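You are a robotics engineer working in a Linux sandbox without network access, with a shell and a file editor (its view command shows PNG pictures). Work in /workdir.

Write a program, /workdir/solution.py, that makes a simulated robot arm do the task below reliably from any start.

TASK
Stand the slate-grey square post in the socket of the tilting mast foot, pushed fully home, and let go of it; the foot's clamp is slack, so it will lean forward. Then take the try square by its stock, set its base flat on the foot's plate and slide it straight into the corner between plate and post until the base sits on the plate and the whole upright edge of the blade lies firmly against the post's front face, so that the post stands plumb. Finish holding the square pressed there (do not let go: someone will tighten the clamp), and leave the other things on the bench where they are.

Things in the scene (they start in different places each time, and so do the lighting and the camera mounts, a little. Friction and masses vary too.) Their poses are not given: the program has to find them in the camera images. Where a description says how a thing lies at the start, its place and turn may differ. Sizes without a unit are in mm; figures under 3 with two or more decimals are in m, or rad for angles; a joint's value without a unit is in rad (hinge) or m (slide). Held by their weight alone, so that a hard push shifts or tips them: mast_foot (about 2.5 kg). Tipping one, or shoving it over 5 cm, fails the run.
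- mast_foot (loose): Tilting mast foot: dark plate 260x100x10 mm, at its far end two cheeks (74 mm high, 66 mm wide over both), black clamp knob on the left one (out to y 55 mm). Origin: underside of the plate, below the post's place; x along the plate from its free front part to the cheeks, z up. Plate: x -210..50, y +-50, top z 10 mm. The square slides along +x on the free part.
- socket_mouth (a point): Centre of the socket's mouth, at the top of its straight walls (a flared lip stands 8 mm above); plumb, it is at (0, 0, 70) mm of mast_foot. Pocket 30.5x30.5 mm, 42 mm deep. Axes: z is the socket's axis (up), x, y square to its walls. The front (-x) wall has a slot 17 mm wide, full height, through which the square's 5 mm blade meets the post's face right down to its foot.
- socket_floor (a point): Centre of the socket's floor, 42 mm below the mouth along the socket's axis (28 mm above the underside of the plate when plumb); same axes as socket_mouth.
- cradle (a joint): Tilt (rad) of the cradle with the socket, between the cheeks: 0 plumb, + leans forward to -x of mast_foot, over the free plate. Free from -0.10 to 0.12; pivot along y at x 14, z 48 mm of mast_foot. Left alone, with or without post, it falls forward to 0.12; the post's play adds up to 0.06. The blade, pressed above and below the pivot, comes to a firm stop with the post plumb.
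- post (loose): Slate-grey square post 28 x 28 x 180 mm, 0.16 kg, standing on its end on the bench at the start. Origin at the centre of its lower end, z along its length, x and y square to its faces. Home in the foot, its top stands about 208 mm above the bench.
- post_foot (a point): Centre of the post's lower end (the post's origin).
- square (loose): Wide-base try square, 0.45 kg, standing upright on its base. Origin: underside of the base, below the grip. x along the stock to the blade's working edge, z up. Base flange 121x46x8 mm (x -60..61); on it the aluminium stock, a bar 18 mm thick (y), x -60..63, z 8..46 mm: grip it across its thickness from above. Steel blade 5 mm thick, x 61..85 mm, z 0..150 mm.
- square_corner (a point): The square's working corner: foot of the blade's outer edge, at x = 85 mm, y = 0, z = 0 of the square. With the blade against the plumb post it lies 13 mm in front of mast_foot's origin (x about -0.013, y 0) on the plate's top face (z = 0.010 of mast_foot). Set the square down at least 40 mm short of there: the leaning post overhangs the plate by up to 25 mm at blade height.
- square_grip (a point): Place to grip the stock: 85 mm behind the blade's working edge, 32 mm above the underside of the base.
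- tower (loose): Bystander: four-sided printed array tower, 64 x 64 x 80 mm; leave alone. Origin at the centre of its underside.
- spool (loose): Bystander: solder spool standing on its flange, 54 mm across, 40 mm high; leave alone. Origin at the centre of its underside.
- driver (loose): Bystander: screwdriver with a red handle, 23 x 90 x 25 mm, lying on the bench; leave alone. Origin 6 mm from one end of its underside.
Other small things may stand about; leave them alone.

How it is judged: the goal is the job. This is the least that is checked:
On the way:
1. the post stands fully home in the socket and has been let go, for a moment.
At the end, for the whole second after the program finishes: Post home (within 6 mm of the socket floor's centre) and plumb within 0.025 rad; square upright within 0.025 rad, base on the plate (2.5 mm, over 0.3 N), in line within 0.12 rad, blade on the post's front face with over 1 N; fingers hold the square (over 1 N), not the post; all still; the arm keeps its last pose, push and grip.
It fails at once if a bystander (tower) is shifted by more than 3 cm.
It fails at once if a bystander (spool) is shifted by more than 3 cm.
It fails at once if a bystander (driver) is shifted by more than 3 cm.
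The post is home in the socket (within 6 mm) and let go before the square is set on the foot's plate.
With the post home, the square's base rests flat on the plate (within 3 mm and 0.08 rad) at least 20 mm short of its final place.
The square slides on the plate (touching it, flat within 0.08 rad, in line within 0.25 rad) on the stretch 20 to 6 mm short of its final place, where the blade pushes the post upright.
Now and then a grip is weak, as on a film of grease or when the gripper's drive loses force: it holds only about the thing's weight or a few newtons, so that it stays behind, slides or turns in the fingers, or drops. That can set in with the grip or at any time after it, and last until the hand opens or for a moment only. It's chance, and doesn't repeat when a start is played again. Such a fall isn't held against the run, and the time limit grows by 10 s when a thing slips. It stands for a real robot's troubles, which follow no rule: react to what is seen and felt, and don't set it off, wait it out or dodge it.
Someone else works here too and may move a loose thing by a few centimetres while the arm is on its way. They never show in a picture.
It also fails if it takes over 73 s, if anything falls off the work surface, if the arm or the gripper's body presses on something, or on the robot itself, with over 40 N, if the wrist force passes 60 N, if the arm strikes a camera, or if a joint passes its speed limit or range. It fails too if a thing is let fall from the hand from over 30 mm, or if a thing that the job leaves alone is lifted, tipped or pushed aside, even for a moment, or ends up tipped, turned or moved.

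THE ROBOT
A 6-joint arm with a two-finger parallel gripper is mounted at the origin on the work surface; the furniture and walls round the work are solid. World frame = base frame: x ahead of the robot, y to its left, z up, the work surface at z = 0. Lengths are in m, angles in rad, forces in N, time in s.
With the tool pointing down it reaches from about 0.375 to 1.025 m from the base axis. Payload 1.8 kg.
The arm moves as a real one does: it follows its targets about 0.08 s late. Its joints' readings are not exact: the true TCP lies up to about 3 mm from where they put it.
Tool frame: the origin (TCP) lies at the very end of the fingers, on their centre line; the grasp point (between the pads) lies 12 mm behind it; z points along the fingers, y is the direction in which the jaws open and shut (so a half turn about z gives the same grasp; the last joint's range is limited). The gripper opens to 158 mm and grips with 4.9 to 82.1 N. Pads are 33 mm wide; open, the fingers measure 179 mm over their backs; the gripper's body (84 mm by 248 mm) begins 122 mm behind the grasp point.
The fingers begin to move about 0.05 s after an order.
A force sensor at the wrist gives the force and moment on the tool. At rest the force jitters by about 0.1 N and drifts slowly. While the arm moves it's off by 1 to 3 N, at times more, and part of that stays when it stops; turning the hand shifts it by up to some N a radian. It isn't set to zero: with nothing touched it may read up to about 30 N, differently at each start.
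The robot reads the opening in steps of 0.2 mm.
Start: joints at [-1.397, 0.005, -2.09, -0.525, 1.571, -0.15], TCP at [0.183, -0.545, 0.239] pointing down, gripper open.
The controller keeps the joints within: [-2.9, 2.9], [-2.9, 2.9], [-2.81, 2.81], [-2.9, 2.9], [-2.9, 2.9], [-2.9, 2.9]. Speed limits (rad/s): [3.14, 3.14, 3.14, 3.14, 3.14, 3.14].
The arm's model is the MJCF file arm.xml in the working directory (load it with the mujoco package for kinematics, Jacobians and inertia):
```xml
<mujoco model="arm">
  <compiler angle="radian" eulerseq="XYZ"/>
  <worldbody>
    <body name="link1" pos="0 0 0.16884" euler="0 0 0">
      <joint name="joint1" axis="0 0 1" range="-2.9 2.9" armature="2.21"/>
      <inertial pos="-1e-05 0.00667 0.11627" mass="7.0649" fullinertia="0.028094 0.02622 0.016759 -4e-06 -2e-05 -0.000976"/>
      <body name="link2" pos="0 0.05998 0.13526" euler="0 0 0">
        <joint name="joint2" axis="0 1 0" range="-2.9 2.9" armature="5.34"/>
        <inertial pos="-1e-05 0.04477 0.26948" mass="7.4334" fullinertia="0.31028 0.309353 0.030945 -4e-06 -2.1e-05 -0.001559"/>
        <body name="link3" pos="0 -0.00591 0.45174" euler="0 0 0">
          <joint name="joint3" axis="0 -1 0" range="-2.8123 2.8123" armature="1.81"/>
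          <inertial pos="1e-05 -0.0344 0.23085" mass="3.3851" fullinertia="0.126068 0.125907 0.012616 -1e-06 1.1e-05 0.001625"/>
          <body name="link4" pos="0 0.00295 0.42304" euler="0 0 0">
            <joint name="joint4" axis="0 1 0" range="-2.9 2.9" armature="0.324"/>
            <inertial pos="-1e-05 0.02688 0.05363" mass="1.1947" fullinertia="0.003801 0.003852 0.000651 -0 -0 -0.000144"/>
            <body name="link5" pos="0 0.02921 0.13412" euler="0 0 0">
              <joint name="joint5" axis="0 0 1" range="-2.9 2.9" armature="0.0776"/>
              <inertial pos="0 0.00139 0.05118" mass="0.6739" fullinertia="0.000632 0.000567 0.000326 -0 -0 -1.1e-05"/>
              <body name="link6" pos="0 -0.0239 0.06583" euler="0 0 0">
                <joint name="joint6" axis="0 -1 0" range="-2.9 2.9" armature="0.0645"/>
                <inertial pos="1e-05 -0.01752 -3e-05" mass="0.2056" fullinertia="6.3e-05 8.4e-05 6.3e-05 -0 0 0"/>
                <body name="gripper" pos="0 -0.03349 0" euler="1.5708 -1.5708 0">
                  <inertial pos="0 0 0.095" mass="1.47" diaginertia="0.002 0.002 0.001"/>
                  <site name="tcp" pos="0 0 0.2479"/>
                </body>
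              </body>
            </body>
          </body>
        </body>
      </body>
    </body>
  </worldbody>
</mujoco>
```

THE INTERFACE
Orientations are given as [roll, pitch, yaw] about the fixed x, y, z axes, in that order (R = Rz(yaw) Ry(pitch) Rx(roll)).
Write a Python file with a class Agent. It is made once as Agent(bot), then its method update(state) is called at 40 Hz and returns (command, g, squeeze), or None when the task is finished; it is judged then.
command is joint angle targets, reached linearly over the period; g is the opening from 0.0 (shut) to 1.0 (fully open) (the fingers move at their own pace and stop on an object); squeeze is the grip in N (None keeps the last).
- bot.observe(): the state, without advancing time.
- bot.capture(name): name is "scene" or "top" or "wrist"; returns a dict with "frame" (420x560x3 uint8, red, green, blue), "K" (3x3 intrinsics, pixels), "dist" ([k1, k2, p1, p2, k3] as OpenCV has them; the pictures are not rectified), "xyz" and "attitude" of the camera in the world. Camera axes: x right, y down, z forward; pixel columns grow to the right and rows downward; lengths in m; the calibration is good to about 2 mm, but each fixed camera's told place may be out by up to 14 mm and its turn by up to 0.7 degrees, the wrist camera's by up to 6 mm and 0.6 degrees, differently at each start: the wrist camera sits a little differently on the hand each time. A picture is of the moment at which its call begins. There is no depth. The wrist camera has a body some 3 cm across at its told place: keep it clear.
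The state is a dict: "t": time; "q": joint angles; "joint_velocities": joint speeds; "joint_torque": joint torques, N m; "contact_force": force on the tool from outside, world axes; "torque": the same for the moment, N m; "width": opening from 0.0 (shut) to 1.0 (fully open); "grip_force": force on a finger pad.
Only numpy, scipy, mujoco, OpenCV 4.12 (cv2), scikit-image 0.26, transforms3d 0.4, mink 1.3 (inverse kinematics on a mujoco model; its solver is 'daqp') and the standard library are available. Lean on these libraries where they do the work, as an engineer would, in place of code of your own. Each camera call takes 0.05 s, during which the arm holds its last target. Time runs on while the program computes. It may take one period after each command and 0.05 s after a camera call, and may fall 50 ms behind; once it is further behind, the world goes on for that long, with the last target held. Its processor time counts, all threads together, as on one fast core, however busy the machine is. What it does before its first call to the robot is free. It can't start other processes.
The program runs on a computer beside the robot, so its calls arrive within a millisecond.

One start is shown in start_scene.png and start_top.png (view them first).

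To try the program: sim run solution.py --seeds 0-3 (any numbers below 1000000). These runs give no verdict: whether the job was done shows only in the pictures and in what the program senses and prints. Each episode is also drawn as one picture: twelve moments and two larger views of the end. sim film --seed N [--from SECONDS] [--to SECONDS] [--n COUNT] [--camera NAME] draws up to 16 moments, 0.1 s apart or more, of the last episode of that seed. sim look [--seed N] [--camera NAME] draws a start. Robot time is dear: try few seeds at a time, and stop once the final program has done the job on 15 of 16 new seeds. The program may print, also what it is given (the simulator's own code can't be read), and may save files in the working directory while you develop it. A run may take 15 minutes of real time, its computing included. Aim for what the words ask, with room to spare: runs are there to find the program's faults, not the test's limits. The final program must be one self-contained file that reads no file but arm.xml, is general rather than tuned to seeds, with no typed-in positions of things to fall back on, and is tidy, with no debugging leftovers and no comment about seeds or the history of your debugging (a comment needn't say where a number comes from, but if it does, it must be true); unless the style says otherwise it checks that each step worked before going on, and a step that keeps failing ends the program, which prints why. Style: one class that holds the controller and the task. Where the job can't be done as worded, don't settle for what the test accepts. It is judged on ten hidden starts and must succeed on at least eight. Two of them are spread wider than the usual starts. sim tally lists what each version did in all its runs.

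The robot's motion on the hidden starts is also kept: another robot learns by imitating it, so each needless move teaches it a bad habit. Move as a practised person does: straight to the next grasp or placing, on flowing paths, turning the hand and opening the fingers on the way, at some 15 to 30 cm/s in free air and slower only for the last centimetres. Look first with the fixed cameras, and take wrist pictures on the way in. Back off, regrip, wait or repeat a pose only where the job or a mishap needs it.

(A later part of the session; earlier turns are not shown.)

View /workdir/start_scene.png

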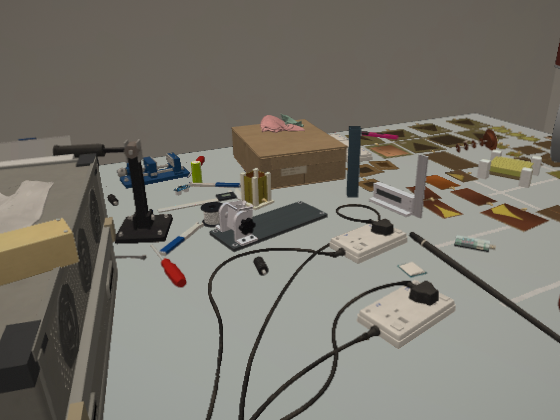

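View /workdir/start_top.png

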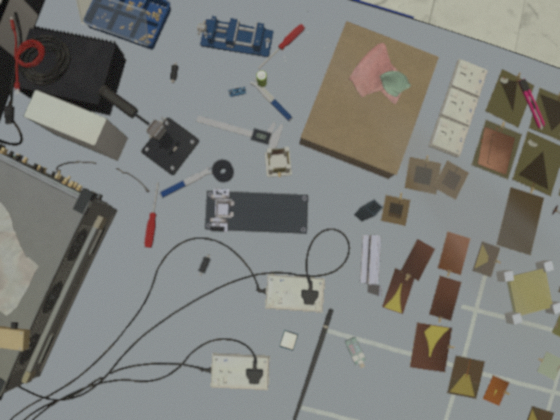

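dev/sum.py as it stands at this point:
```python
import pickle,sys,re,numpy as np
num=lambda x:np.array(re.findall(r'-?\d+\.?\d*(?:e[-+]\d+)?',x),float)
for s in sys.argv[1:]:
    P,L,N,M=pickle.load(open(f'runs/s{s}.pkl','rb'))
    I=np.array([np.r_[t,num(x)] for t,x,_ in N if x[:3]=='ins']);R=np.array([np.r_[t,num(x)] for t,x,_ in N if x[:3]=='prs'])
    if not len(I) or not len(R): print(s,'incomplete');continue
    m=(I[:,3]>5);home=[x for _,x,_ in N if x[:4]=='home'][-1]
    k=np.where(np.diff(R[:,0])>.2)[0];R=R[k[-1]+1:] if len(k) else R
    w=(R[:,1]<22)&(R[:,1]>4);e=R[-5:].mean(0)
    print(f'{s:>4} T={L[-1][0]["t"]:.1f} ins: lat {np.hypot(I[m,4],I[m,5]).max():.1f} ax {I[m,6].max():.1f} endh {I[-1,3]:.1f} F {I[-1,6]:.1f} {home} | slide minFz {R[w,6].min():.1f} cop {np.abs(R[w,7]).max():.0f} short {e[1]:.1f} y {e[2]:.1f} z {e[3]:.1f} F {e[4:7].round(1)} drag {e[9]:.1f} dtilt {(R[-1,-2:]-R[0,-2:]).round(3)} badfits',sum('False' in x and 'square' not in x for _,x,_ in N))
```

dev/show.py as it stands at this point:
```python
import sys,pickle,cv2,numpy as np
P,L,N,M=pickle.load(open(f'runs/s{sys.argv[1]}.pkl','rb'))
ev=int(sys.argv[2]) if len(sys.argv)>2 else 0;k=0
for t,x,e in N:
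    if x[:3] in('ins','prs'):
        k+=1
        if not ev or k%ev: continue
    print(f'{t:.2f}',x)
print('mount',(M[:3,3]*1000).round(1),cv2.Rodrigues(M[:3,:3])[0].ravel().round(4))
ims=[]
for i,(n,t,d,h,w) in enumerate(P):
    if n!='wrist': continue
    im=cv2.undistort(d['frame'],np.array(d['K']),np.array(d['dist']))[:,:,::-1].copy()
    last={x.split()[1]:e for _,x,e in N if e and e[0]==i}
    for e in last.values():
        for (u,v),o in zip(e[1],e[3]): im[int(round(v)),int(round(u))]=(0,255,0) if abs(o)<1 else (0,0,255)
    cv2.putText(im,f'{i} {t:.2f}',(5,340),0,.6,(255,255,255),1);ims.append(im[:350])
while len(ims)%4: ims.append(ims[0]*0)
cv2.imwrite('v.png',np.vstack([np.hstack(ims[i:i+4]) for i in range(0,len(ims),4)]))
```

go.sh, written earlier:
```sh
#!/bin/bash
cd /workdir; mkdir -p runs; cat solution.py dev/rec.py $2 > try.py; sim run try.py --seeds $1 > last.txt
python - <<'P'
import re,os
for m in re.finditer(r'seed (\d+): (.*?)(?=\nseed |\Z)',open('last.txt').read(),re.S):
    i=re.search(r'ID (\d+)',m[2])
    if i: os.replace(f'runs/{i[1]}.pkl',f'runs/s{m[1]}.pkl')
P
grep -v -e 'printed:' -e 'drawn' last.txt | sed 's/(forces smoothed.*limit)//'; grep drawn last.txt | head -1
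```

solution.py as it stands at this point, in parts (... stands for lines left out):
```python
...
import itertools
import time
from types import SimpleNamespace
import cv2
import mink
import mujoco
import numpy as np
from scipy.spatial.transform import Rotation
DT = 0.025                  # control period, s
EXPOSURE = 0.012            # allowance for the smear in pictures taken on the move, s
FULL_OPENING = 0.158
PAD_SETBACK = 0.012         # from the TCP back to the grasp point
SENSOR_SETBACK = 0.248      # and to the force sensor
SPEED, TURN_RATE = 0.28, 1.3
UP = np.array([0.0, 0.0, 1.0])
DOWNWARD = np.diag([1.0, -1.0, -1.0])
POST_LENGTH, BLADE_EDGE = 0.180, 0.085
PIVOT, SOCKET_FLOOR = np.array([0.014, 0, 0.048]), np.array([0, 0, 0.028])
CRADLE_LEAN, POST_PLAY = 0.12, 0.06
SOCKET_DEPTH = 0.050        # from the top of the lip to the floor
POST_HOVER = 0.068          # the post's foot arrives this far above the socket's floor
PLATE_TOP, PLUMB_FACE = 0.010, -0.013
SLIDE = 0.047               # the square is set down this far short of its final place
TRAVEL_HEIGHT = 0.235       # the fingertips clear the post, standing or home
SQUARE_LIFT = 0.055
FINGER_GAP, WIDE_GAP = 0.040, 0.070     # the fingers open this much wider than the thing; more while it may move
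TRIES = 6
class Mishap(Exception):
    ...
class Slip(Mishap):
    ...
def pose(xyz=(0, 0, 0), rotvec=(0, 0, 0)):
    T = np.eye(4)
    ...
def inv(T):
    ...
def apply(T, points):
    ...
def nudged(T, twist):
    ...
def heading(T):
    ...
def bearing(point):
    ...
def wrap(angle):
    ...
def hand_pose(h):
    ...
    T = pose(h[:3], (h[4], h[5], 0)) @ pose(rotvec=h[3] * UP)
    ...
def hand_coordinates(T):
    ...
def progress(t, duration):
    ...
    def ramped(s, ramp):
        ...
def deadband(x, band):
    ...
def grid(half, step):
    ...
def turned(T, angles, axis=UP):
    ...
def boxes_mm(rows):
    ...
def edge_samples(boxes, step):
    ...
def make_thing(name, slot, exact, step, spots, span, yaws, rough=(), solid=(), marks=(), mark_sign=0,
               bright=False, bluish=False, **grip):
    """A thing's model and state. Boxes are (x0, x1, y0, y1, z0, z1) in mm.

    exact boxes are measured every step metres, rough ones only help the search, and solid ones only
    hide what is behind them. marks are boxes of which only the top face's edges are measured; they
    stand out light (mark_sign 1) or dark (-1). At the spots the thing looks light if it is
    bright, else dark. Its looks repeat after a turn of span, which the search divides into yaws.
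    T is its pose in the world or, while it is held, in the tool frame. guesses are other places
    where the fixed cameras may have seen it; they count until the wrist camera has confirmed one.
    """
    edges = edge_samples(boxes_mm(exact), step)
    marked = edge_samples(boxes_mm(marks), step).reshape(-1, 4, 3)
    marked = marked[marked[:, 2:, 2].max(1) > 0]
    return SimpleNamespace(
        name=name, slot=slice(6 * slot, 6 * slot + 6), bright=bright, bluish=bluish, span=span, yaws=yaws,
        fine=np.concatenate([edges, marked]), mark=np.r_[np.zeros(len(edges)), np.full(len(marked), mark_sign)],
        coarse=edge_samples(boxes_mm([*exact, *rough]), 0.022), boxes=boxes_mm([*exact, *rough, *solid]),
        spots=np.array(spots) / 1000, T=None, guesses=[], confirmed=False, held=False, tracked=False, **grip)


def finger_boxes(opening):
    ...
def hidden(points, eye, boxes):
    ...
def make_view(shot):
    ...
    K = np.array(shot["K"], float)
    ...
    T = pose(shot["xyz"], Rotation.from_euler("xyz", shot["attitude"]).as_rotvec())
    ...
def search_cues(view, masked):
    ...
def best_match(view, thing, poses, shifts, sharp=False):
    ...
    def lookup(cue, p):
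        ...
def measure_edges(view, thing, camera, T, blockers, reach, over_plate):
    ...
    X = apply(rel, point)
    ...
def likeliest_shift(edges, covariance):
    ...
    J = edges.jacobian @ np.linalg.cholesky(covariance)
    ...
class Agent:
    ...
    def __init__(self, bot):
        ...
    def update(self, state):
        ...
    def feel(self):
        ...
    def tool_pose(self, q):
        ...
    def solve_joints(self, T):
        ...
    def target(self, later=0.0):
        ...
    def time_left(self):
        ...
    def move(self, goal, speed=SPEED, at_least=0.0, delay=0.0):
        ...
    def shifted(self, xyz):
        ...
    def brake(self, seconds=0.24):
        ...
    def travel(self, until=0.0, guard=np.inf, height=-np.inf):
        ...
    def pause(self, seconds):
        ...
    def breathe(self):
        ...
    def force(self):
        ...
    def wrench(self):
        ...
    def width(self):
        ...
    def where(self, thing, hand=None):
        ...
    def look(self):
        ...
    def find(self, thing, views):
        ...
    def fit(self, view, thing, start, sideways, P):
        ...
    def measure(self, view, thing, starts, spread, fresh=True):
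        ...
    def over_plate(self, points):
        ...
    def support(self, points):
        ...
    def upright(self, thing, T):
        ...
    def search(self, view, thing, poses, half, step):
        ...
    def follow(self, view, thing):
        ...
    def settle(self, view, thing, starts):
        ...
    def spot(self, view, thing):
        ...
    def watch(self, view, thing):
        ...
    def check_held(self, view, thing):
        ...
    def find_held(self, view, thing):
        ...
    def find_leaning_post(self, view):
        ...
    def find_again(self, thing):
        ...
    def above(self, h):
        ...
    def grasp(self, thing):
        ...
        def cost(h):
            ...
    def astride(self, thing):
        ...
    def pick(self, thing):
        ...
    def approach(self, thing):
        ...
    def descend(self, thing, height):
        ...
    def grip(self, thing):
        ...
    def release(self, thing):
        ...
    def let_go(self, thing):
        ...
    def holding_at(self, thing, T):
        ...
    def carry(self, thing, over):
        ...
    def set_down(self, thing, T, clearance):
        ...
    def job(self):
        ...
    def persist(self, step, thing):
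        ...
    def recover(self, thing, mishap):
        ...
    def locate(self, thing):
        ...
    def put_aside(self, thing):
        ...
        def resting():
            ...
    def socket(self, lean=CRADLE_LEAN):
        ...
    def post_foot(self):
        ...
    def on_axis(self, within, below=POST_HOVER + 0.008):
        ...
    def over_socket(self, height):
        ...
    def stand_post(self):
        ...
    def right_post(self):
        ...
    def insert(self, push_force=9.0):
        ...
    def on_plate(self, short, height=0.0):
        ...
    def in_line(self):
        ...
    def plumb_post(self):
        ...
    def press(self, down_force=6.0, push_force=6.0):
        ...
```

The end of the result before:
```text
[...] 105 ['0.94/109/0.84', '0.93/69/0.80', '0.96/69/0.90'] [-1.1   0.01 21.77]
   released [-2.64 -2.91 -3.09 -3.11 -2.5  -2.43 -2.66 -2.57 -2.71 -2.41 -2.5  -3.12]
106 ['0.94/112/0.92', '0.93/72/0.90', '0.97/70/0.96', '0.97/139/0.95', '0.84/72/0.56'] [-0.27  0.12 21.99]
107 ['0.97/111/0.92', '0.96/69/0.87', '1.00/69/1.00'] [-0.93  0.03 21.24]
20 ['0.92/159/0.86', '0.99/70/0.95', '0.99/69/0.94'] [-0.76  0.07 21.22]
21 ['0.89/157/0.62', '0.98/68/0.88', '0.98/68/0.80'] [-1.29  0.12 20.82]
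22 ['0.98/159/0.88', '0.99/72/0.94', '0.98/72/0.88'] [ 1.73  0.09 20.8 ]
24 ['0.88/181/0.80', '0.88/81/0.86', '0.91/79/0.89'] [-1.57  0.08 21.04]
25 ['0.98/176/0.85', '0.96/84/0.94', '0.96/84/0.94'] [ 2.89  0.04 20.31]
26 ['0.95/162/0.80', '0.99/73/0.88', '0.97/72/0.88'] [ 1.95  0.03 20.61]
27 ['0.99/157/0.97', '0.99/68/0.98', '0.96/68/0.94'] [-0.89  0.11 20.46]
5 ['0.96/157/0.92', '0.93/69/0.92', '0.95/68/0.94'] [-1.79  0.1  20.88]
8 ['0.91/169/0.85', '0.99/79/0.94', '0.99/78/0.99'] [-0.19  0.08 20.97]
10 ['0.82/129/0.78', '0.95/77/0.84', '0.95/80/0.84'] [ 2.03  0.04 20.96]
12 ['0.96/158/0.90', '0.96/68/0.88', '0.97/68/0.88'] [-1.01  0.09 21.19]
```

```bash
cd /workdir && export OMP_NUM_THREADS=1; sed 's/^    ts=np.array/    tp=21.3\n&/' dev/sq.py > /tmp/sq2.py; python /tmp/sq2.py 106; awk 'length>120{print FILENAME":"FNR": "length}' solution.py; sim run solution.py --seeds 200-205 | sed 's/(forces smoothed.*limit)//'; sim tally | tail -1
```

```text
   released [-0.84 -1.09 -1.24 -1.26 -0.72 -0.65 -0.86 -0.77 -0.9  -0.63 -0.72 -1.26]
106 ['0.94/112/0.92', '0.93/72/0.90', '0.97/70/0.96'] [-0.76  0.06 22.05]
seed 200: ran (28.6 s)
  peaks : {'wrist_N': 9.4, 'joint_speed': 0.33}
  printed:
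    20.2 s: the square does not sit in the fingers as it did
    22.3 s: the grip on the square has gone weak
    Done: the square is held against the post, ready for the clamp.
seed 201: ran (21.15 s)
  peaks : {'wrist_N': 9.06, 'joint_speed': 0.34}
  printed:
    Done: the square is held against the post, ready for the clamp.
seed 202: ran (27.02 s)
  peaks : {'wrist_N': 10.79, 'joint_speed': 0.53}
  printed:
    21.1 s: the square does not come to a firm stop where the post should be plumb
    Done: the square is held against the post, ready for the clamp.
seed 203: ran (20.6 s)
  peaks : {'wrist_N': 10.41, 'joint_speed': 0.54}; upsets: ['post was moved 23 mm at 3.6 s']
  printed:
    Done: the square is held against the post, ready for the clamp.
seed 204: ran (20.7 s)
  peaks : {'wrist_N': 9.72, 'joint_speed': 0.37}
  printed:
    Done: the square is held against the post, ready for the clamp.
seed 205: ran (20.55 s)
  peaks : {'wrist_N': 10.48, 'joint_speed': 0.48}; upsets: ['post was moved 21 mm at 3.6 s']
  printed:
    Done: the square is held against the post, ready for the clamp.
seed 200 drawn, picture: /workdir/pics/film_63_200.png
seed 201 drawn, picture: /workdir/pics/film_63_201.png
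seed 202 drawn, picture: /workdir/pics/film_63_202.png
seed 203 drawn, picture: /workdir/pics/film_63_203.png
seed 204 drawn, picture: /workdir/pics/film_63_204.png
seed 205 drawn, picture: /workdir/pics/film_63_205.png
6 run
version 21, solution.py as it stands: 6 runs, on seeds 200-205; peak wrist force 11 N, highest fall 0 mm, largest shift of a thing to be left alone 0 mm
```

```bash
cd /workdir && dev/go.sh 200,202; python dev/sum.py 200 202; python dev/show.py 202 6 | awk '$1>10' | cut -c1-150; sim film --seed 202 --help 2>&1 | head -3
```

View /workdir/pics/film_63_202.png

```text
seed 200: ran (21.35 s)
  peaks : {'wrist_N': 9.39, 'joint_speed': 0.33}
    Done: the square is held against the post, ready for the clamp.
    ID 1799216745872987241 t 20.05
seed 202: ran (20.47 s)
  peaks : {'wrist_N': 9.95, 'joint_speed': 0.53}
    Done: the square is held against the post, ready for the clamp.
    ID 1799216745770355923 t 19.175
2 run
seed 200 drawn, picture: /workdir/pics/film_65_200.png
 200 T=20.1 ins: lat 2.0 ax 1.1 endh 0.3 F 8.4 home [-1.034  0.108 -0.965] | slide minFz 7.4 cop 30 short -0.5 y 0.2 z 11.0 F [-7.   2.7  8.9] drag 1.6 dtilt [0.002 0.001] badfits 10
 202 T=19.2 ins: lat 1.0 ax 0.8 endh 1.6 F 10.5 home [-0.328  0.831 -2.418] | slide minFz 7.2 cop 38 short 0.2 y 0.3 z 10.3 F [-7.7  2.8  9.1] drag 2.1 dtilt [-0.002  0.001] badfits 11
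10.32 fit post False 0.959 114 [1.    1.    0.932] [-0.351  0.523 -2.382] [0.005 0.008 0.007] [-0.002 -0.204 -0.114]
10.32 home [-0.328  0.831 -2.418]
11.78 fit square False 0.958 313 [0.977 0.935 0.923] [-0.023 -0.842  0.051] [0.    0.    0.004] [ 0.133 -0.14   0.423]
11.80 fit square False 0.827 296 [0.955 0.65  0.444] [-0.846  0.849  0.041] [-0.     0.     0.001] [0.106 0.109 0.345]
12.97 fit square False 0.862 239 [0.882 0.872 0.787] [-0.282 -0.447 -0.014] [ 0.    -0.    -0.001] [ 0.022  0.088 -0.123]
13.25 fit square False 0.929 211 [0.927 0.917 0.957] [-0.15  -0.101 -0.007] [-0.     0.    -0.001] [-0.007 -0.065 -0.069]
13.80 grip 0.018 60.000
14.38 fit square True 0.952 115 [0.97  0.889 1.   ] [ 0.084 -0.002  0.002] [0.    0.    0.001] [ 0.232 -0.127  0.02 ]
14.40 fit foot False 1.000 35 [1. 1.] [ 3.131 -1.929  0.166] [0.    0.    0.001] [ 0.2   -0.525  0.138]
15.22 fit square True 0.974 78 [1.    0.875] [ 0.129  0.009 -0.008] [ 0. -0. -0.] [ 0.012 -0.015 -0.144]
15.22 fit foot False 1.000 28 [1. 1.] [ 0.88  -1.804 -0.007] [-0. -0. -0.] [ 0.021 -0.291 -0.091]
15.62 fit square True 1.000 77 [1. 1.] [-0.215 -0.004  0.034] [0. 0. 0.] [ 0.07  -0.09   0.615]
15.62 fit foot False 1.000 42 [1. 1.] [-0.094 -0.831 -0.285] [-0.    -0.     0.001] [ 0.017 -0.025 -0.195]
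16.32 prs 47.280 [ 0.425 14.865] [ 0.006 -0.188  0.468] [-10.996  51.244] 0.000 [ 0.262 -0.38  -0.535] [-0.     0.002]
16.48 prs 47.060 [-1.073 14.406] [-0.22  -0.138  0.239] [42.232 22.896] 0.000 [ 0.049  1.044 -1.85 ] [-0.     0.002]
16.62 prs 46.875 [-0.305 12.297] [-0.223  0.431 -0.11 ] [ 57.16  -64.223] 0.000 [-0.125  0.308 -1.496] [-0.     0.002]
16.77 prs 47.154 [-0.711 10.761] [-0.396  1.218  1.95 ] [-51.09  -95.383] 0.000 [ 0.132  0.691 -1.352] [-0.001  0.002]
16.93 prs 47.149 [-1.597 10.738] [-0.044  1.465  5.414] [-43.284   3.355] 0.061 [ 1.379  1.511 -1.384] [-0.001  0.002]
17.07 prs 45.334 [-1.76  10.621] [-1.906  0.739  7.505] [ 2.701 -8.824] 1.488 [ 4.719  1.569 -1.376] [-0.001  0.002]
17.23 prs 39.262 [-1.034 10.586] [-2.899  0.343 11.589] [17.777  9.254] 2.466 [ 4.776  0.875 -0.929] [-0.     0.002]
17.38 prs 32.579 [-0.561 10.668] [-2.395  0.421  8.674] [ 9.815 11.885] 2.397 [ 4.828  0.428 -0.565] [0.001 0.002]
17.52 prs 25.567 [-0.259 10.633] [-1.965  0.256  9.151] [-10.014  14.662] 2.146 [ 4.536  0.21  -0.234] [0.001 0.002]
17.68 prs 18.609 [-0.094 10.645] [-1.211  0.073  8.223] [-37.779   2.493] 2.146 [4.322 0.093 0.027] [0.002 0.002]
17.82 prs 11.901 [ 0.03  10.646] [-2.245 -0.011  7.317] [ -6.163 -10.596] 2.146 [ 3.628 -0.014  0.141] [0.001 0.002]
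17.98 prs 6.705 [ 0.202 10.658] [-1.902  0.174  7.886] [-23.64  -16.736] 2.146 [ 1.842 -0.158  0.269] [-0.     0.002]
18.12 prs 4.148 [ 0.413 10.654] [-1.607  0.215  7.916] [-34.58 -15.67] 2.146 [ 1.128 -0.395  0.369] [-0.002  0.003]
18.27 prs 2.727 [ 0.607 10.65 ] [-2.185  0.209  7.518] [-18.553 -14.732] 2.146 [ 1.054 -0.61   0.473] [-0.002  0.003]
18.43 prs 1.406 [ 0.646 10.642] [-1.968  0.93   8.165] [-31.354  -9.115] 2.146 [ 1.081 -0.649  0.473] [-0.002  0.003]
18.57 prs 0.896 [ 0.441 10.549] [-3.511  0.388  7.505] [-4.556  4.208] 2.146 [ 1.588 -0.493  0.47 ] [-0.002  0.003]
18.73 prs 0.120 [ 0.387 10.485] [-4.924  1.428  8.383] [14.444  4.32 ] 2.146 [ 1.751 -0.446  0.473] [-0.002  0.003]
18.88 prs 0.148 [ 0.348 10.372] [-6.561  2.508  8.905] [31.866 -2.282] 2.146 [ 2.197 -0.424  0.472] [-0.002  0.003]
19.02 prs 0.152 [ 0.325 10.334] [-7.422  2.819  9.17 ] [48.341 -2.221] 2.146 [ 2.402 -0.409  0.494] [-0.002  0.003]
19.18 prs 0.157 [ 0.32  10.316] [-7.679  2.816  8.988] [51.616  0.53 ] 2.146 [ 2.524 -0.41   0.513] [-0.002  0.003]
mount [ 3.8 -1.2 -3.2] [ 0.0006 -0.0055  0.    ]
usage: sim film [-h] [--seed SEED] [--from START] [--to STOP] [--n N]
                [--camera CAMERA]
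```

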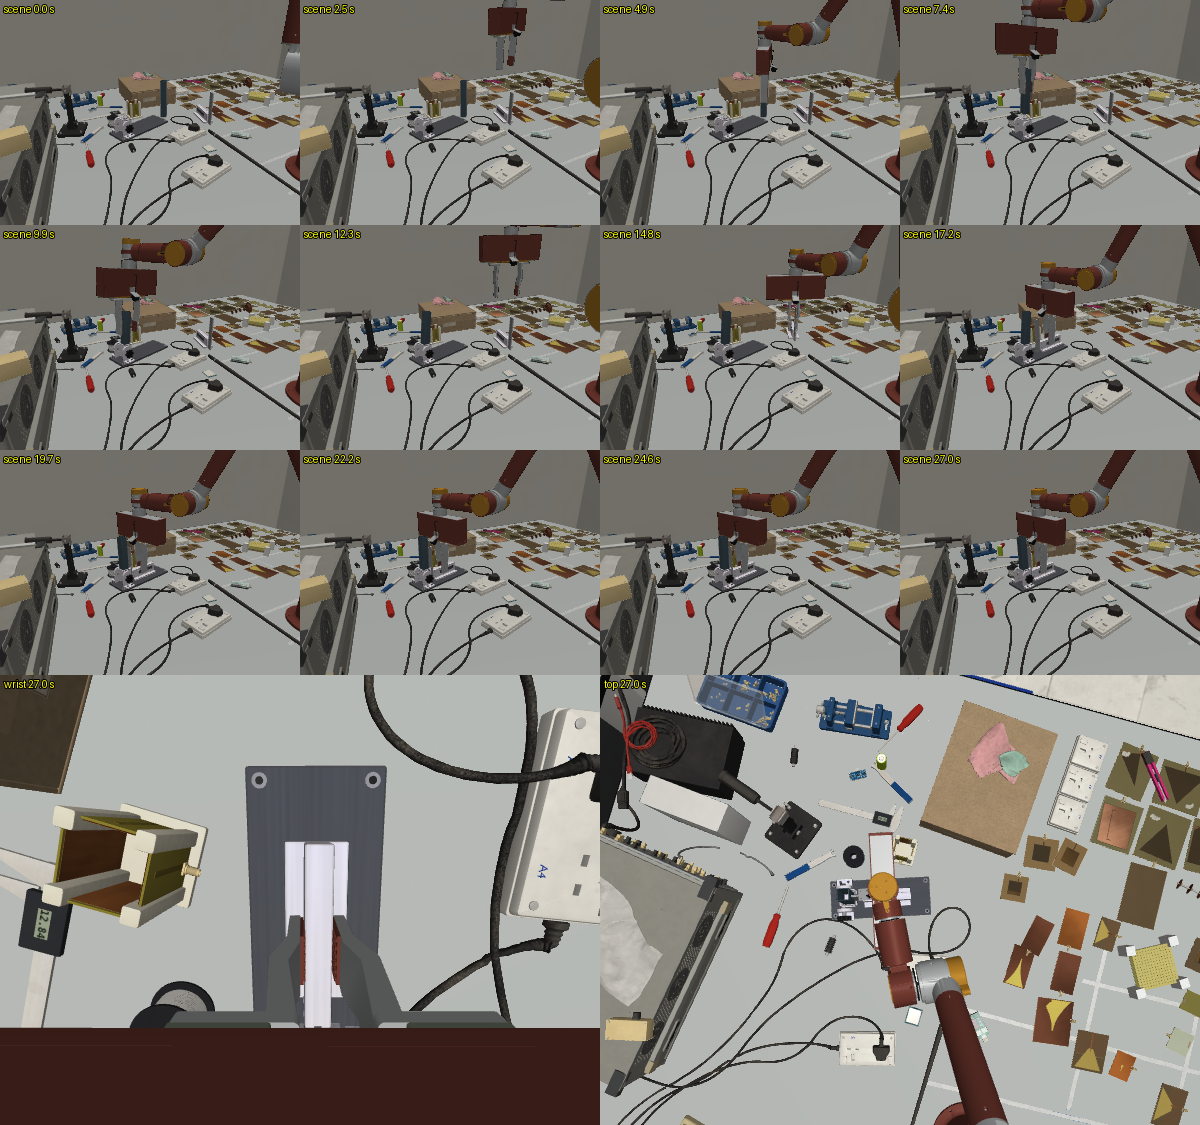

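```bash
cd /workdir && for r in 206-210 211-215; do sim run solution.py --seeds $r | sed 's/(forces smoothed.*limit)//' | grep -v printed; done; sim tally | tail -3
```

```text
seed 206: ran (20.2 s)
  peaks : {'wrist_N': 10.4, 'joint_speed': 0.32}; upsets: ['post was moved 22 mm at 3.6 s']
    Done: the square is held against the post, ready for the clamp.
seed 207: ran (22.15 s)
  peaks : {'wrist_N': 22.19, 'joint_speed': 0.32}; upsets: ['post was moved 16 mm at 2.4 s']
    13.7 s: the grip on the square has gone weak
    Done: the square is held against the post, ready for the clamp.
seed 208: ran (24.6 s)
  peaks : {'wrist_N': 8.81, 'joint_speed': 0.34}
    4.9 s: the grip on the post has gone weak
    6.5 s: the grip on the post has gone weak
    Done: the square is held against the post, ready for the clamp.
seed 209: ran (23.4 s)
  peaks : {'wrist_N': 14.59, 'joint_speed': 0.39}
    16.8 s: the square does not sit in the fingers as it did
    Done: the square is held against the post, ready for the clamp.
seed 210: ran (20.67 s)
  peaks : {'wrist_N': 10.47, 'joint_speed': 0.45}; upsets: ['post was moved 23 mm at 3.6 s']
    Done: the square is held against the post, ready for the clamp.
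seed 206 drawn, picture: /workdir/pics/film_70_206.png
seed 207 drawn, picture: /workdir/pics/film_70_207.png
seed 208 drawn, picture: /workdir/pics/film_70_208.png
seed 209 drawn, picture: /workdir/pics/film_70_209.png
seed 210 drawn, picture: /workdir/pics/film_70_210.png
5 run
seed 211: ran (21.57 s)
  peaks : {'wrist_N': 9.89, 'joint_speed': 0.34}; upsets: ['post was moved 22 mm at 3.4 s']
    Done: the square is held against the post, ready for the clamp.
seed 212: ran (20.55 s)
  peaks : {'wrist_N': 11.1, 'joint_speed': 0.51}
    Done: the square is held against the post, ready for the clamp.
seed 213: ran (21.55 s, 0.2 s of it while the program computed)
  peaks : {'wrist_N': 12.11, 'joint_speed': 0.35}
    Done: the square is held against the post, ready for the clamp.
seed 214: ran (10.17 s)
  peaks : {'wrist_N': 28.25, 'joint_speed': 0.18}; upsets: ['post was moved 24 mm at 3.0 s']
    4.8 s: the hand met something on its way
    5.6 s: the hand met something on its way
    6.4 s: the hand met something on its way
    7.2 s: the hand met something on its way
    8.1 s: the hand met something on its way
    8.9 s: the hand met something on its way
    Stopped: 6 tries have failed, the last because the hand met something on its way
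seed 215: ran (20.22 s)
  peaks : {'wrist_N': 9.42, 'joint_speed': 0.54}; upsets: ['post was moved 25 mm at 2.8 s']
    Done: the square is held against the post, ready for the clamp.
seed 211 drawn, picture: /workdir/pics/film_75_211.png
seed 212 drawn, picture: /workdir/pics/film_75_212.png
seed 213 drawn, picture: /workdir/pics/film_75_213.png
seed 214 drawn, picture: /workdir/pics/film_75_214.png
seed 215 drawn, picture: /workdir/pics/film_75_215.png
5 run
version 20, try.py: 1 runs, on seeds 106; peak wrist force 13 N, highest fall 0 mm, largest shift of a thing to be left alone 0 mm
version 21, solution.py as it stands: 16 runs, on seeds 200-215; peak wrist force 28 N, highest fall 0 mm, largest shift of a thing to be left alone 0 mm
version 22, try.py: 2 runs, on seeds 200,202; peak wrist force 10 N, highest fall 0 mm, largest shift of a thing to be left alone 0 mm
```

View /workdir/pics/film_75_214.png

```bash
cd /workdir && sim film --seed 214 --from 2.5 --to 5.5 --n 16 --camera wrist; sim film --seed 207 --from 12.5 --to 15.5 --n 16 --camera wrist
```

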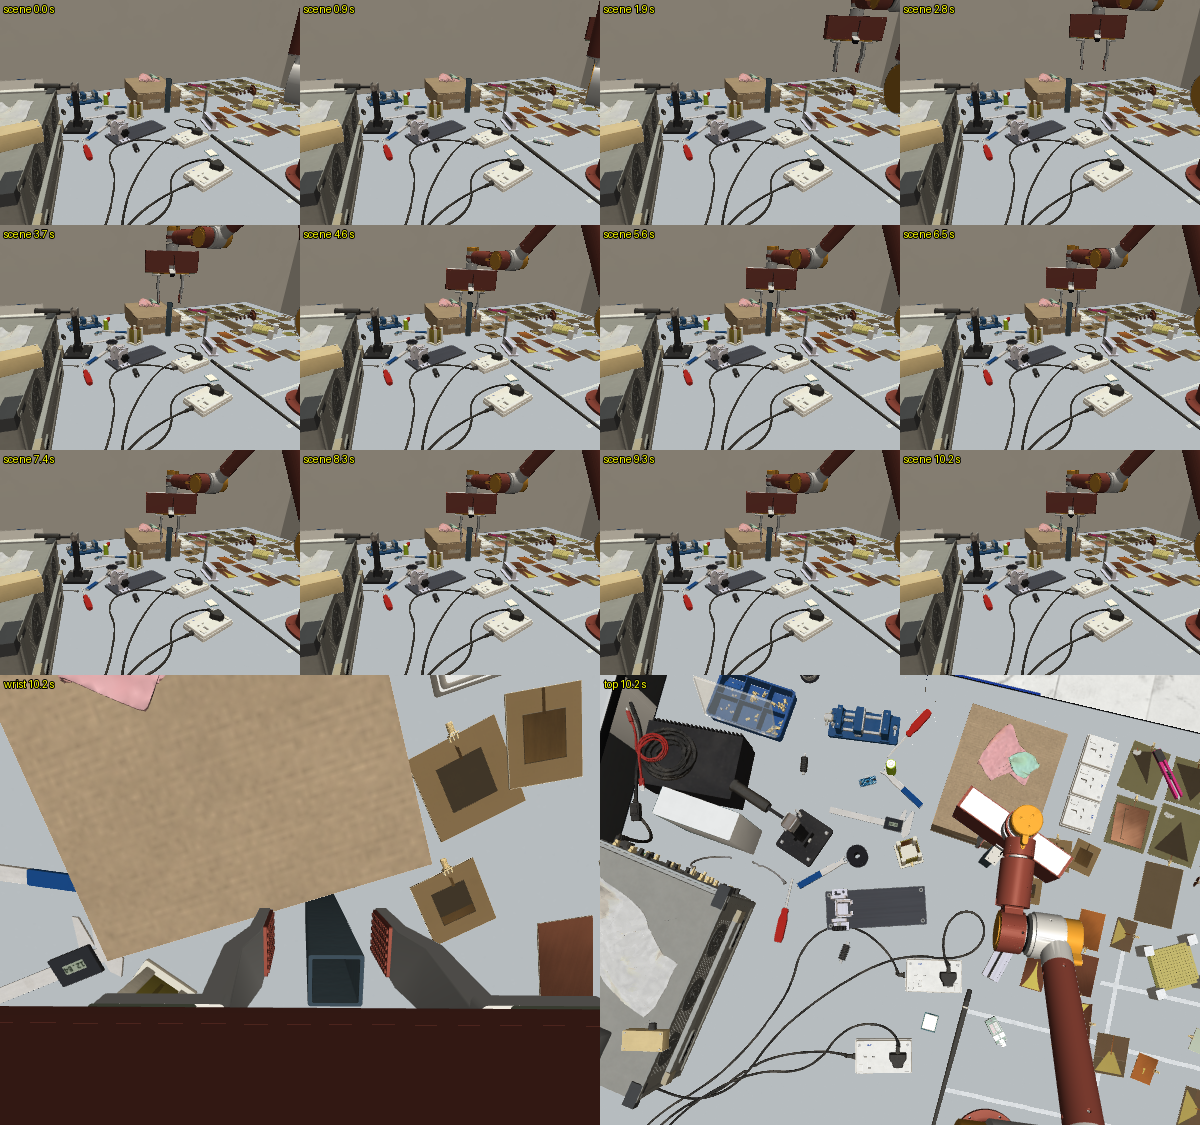

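```text
picture: /workdir/pics/part_5_214.png
picture: /workdir/pics/part_6_207.png
```

View /workdir/pics/part_6_207.png

```bash
cd /workdir && sim film --seed 207 --from 2.4 --to 5.4 --n 16 --camera wrist; grep -n 'grip_height\|TRAVEL_HEIGHT =' solution.py
```

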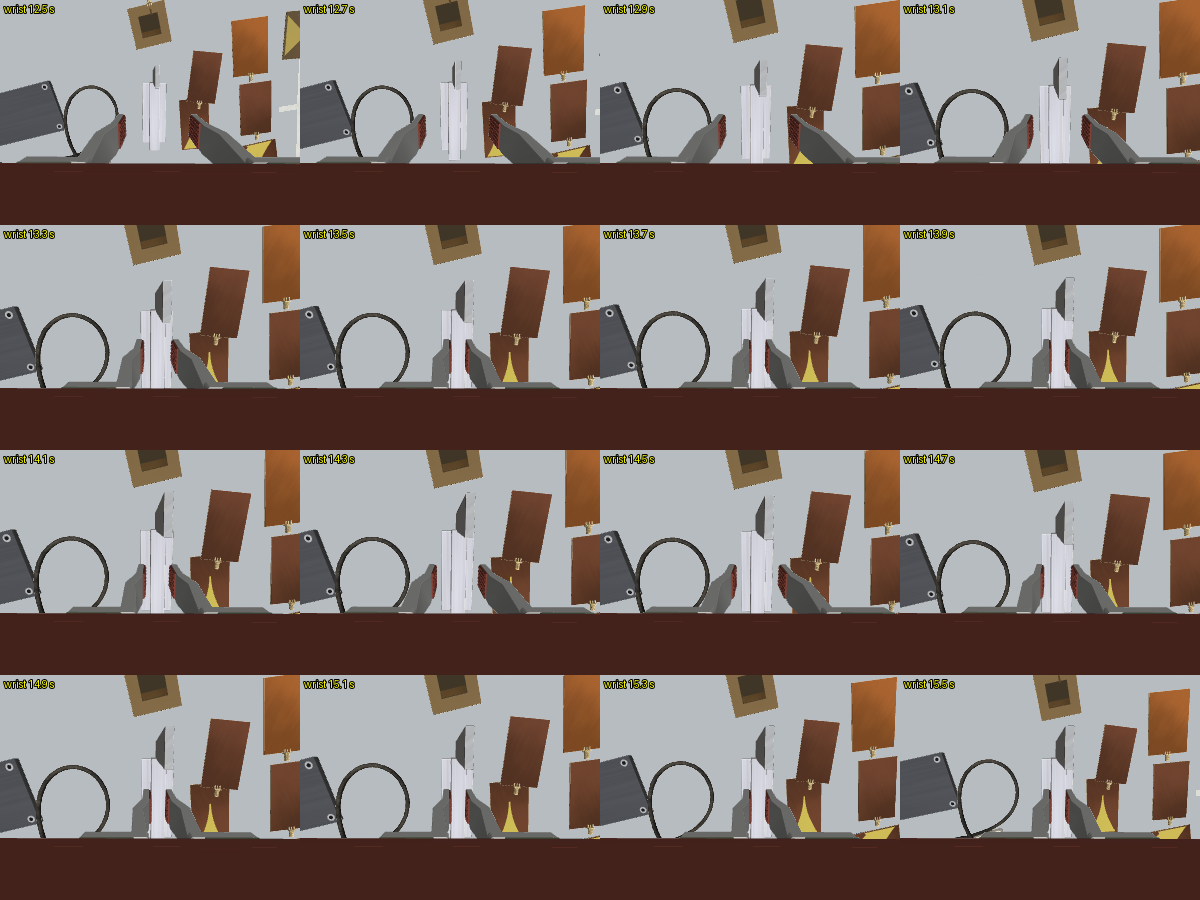

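```text
picture: /workdir/pics/part_7_207.png
33:TRAVEL_HEIGHT = 0.235       # the fingertips clear the post, standing or home
358:            marks=[bore], mark_sign=-1, bluish=True, thickness=0.028, grip_height=0.100, top=POST_LENGTH, squeeze=40.0)
364:            rough=[label], bright=True, thickness=0.018, grip_height=0.032, top=0.046, squeeze=60.0)
665:                  for z in np.arange(-0.012, thing.top - thing.grip_height + 0.012, 0.003)]
717:        T = thing.T @ pose(thing.grip_height * UP)
800:        about_pads[:3, 3:] = np.cross(np.eye(3), thing.grip_height * UP)
844:        lowest = min(rest[2], T[2, 3] + thing.grip_height - PAD_SETBACK) - 0.004
```

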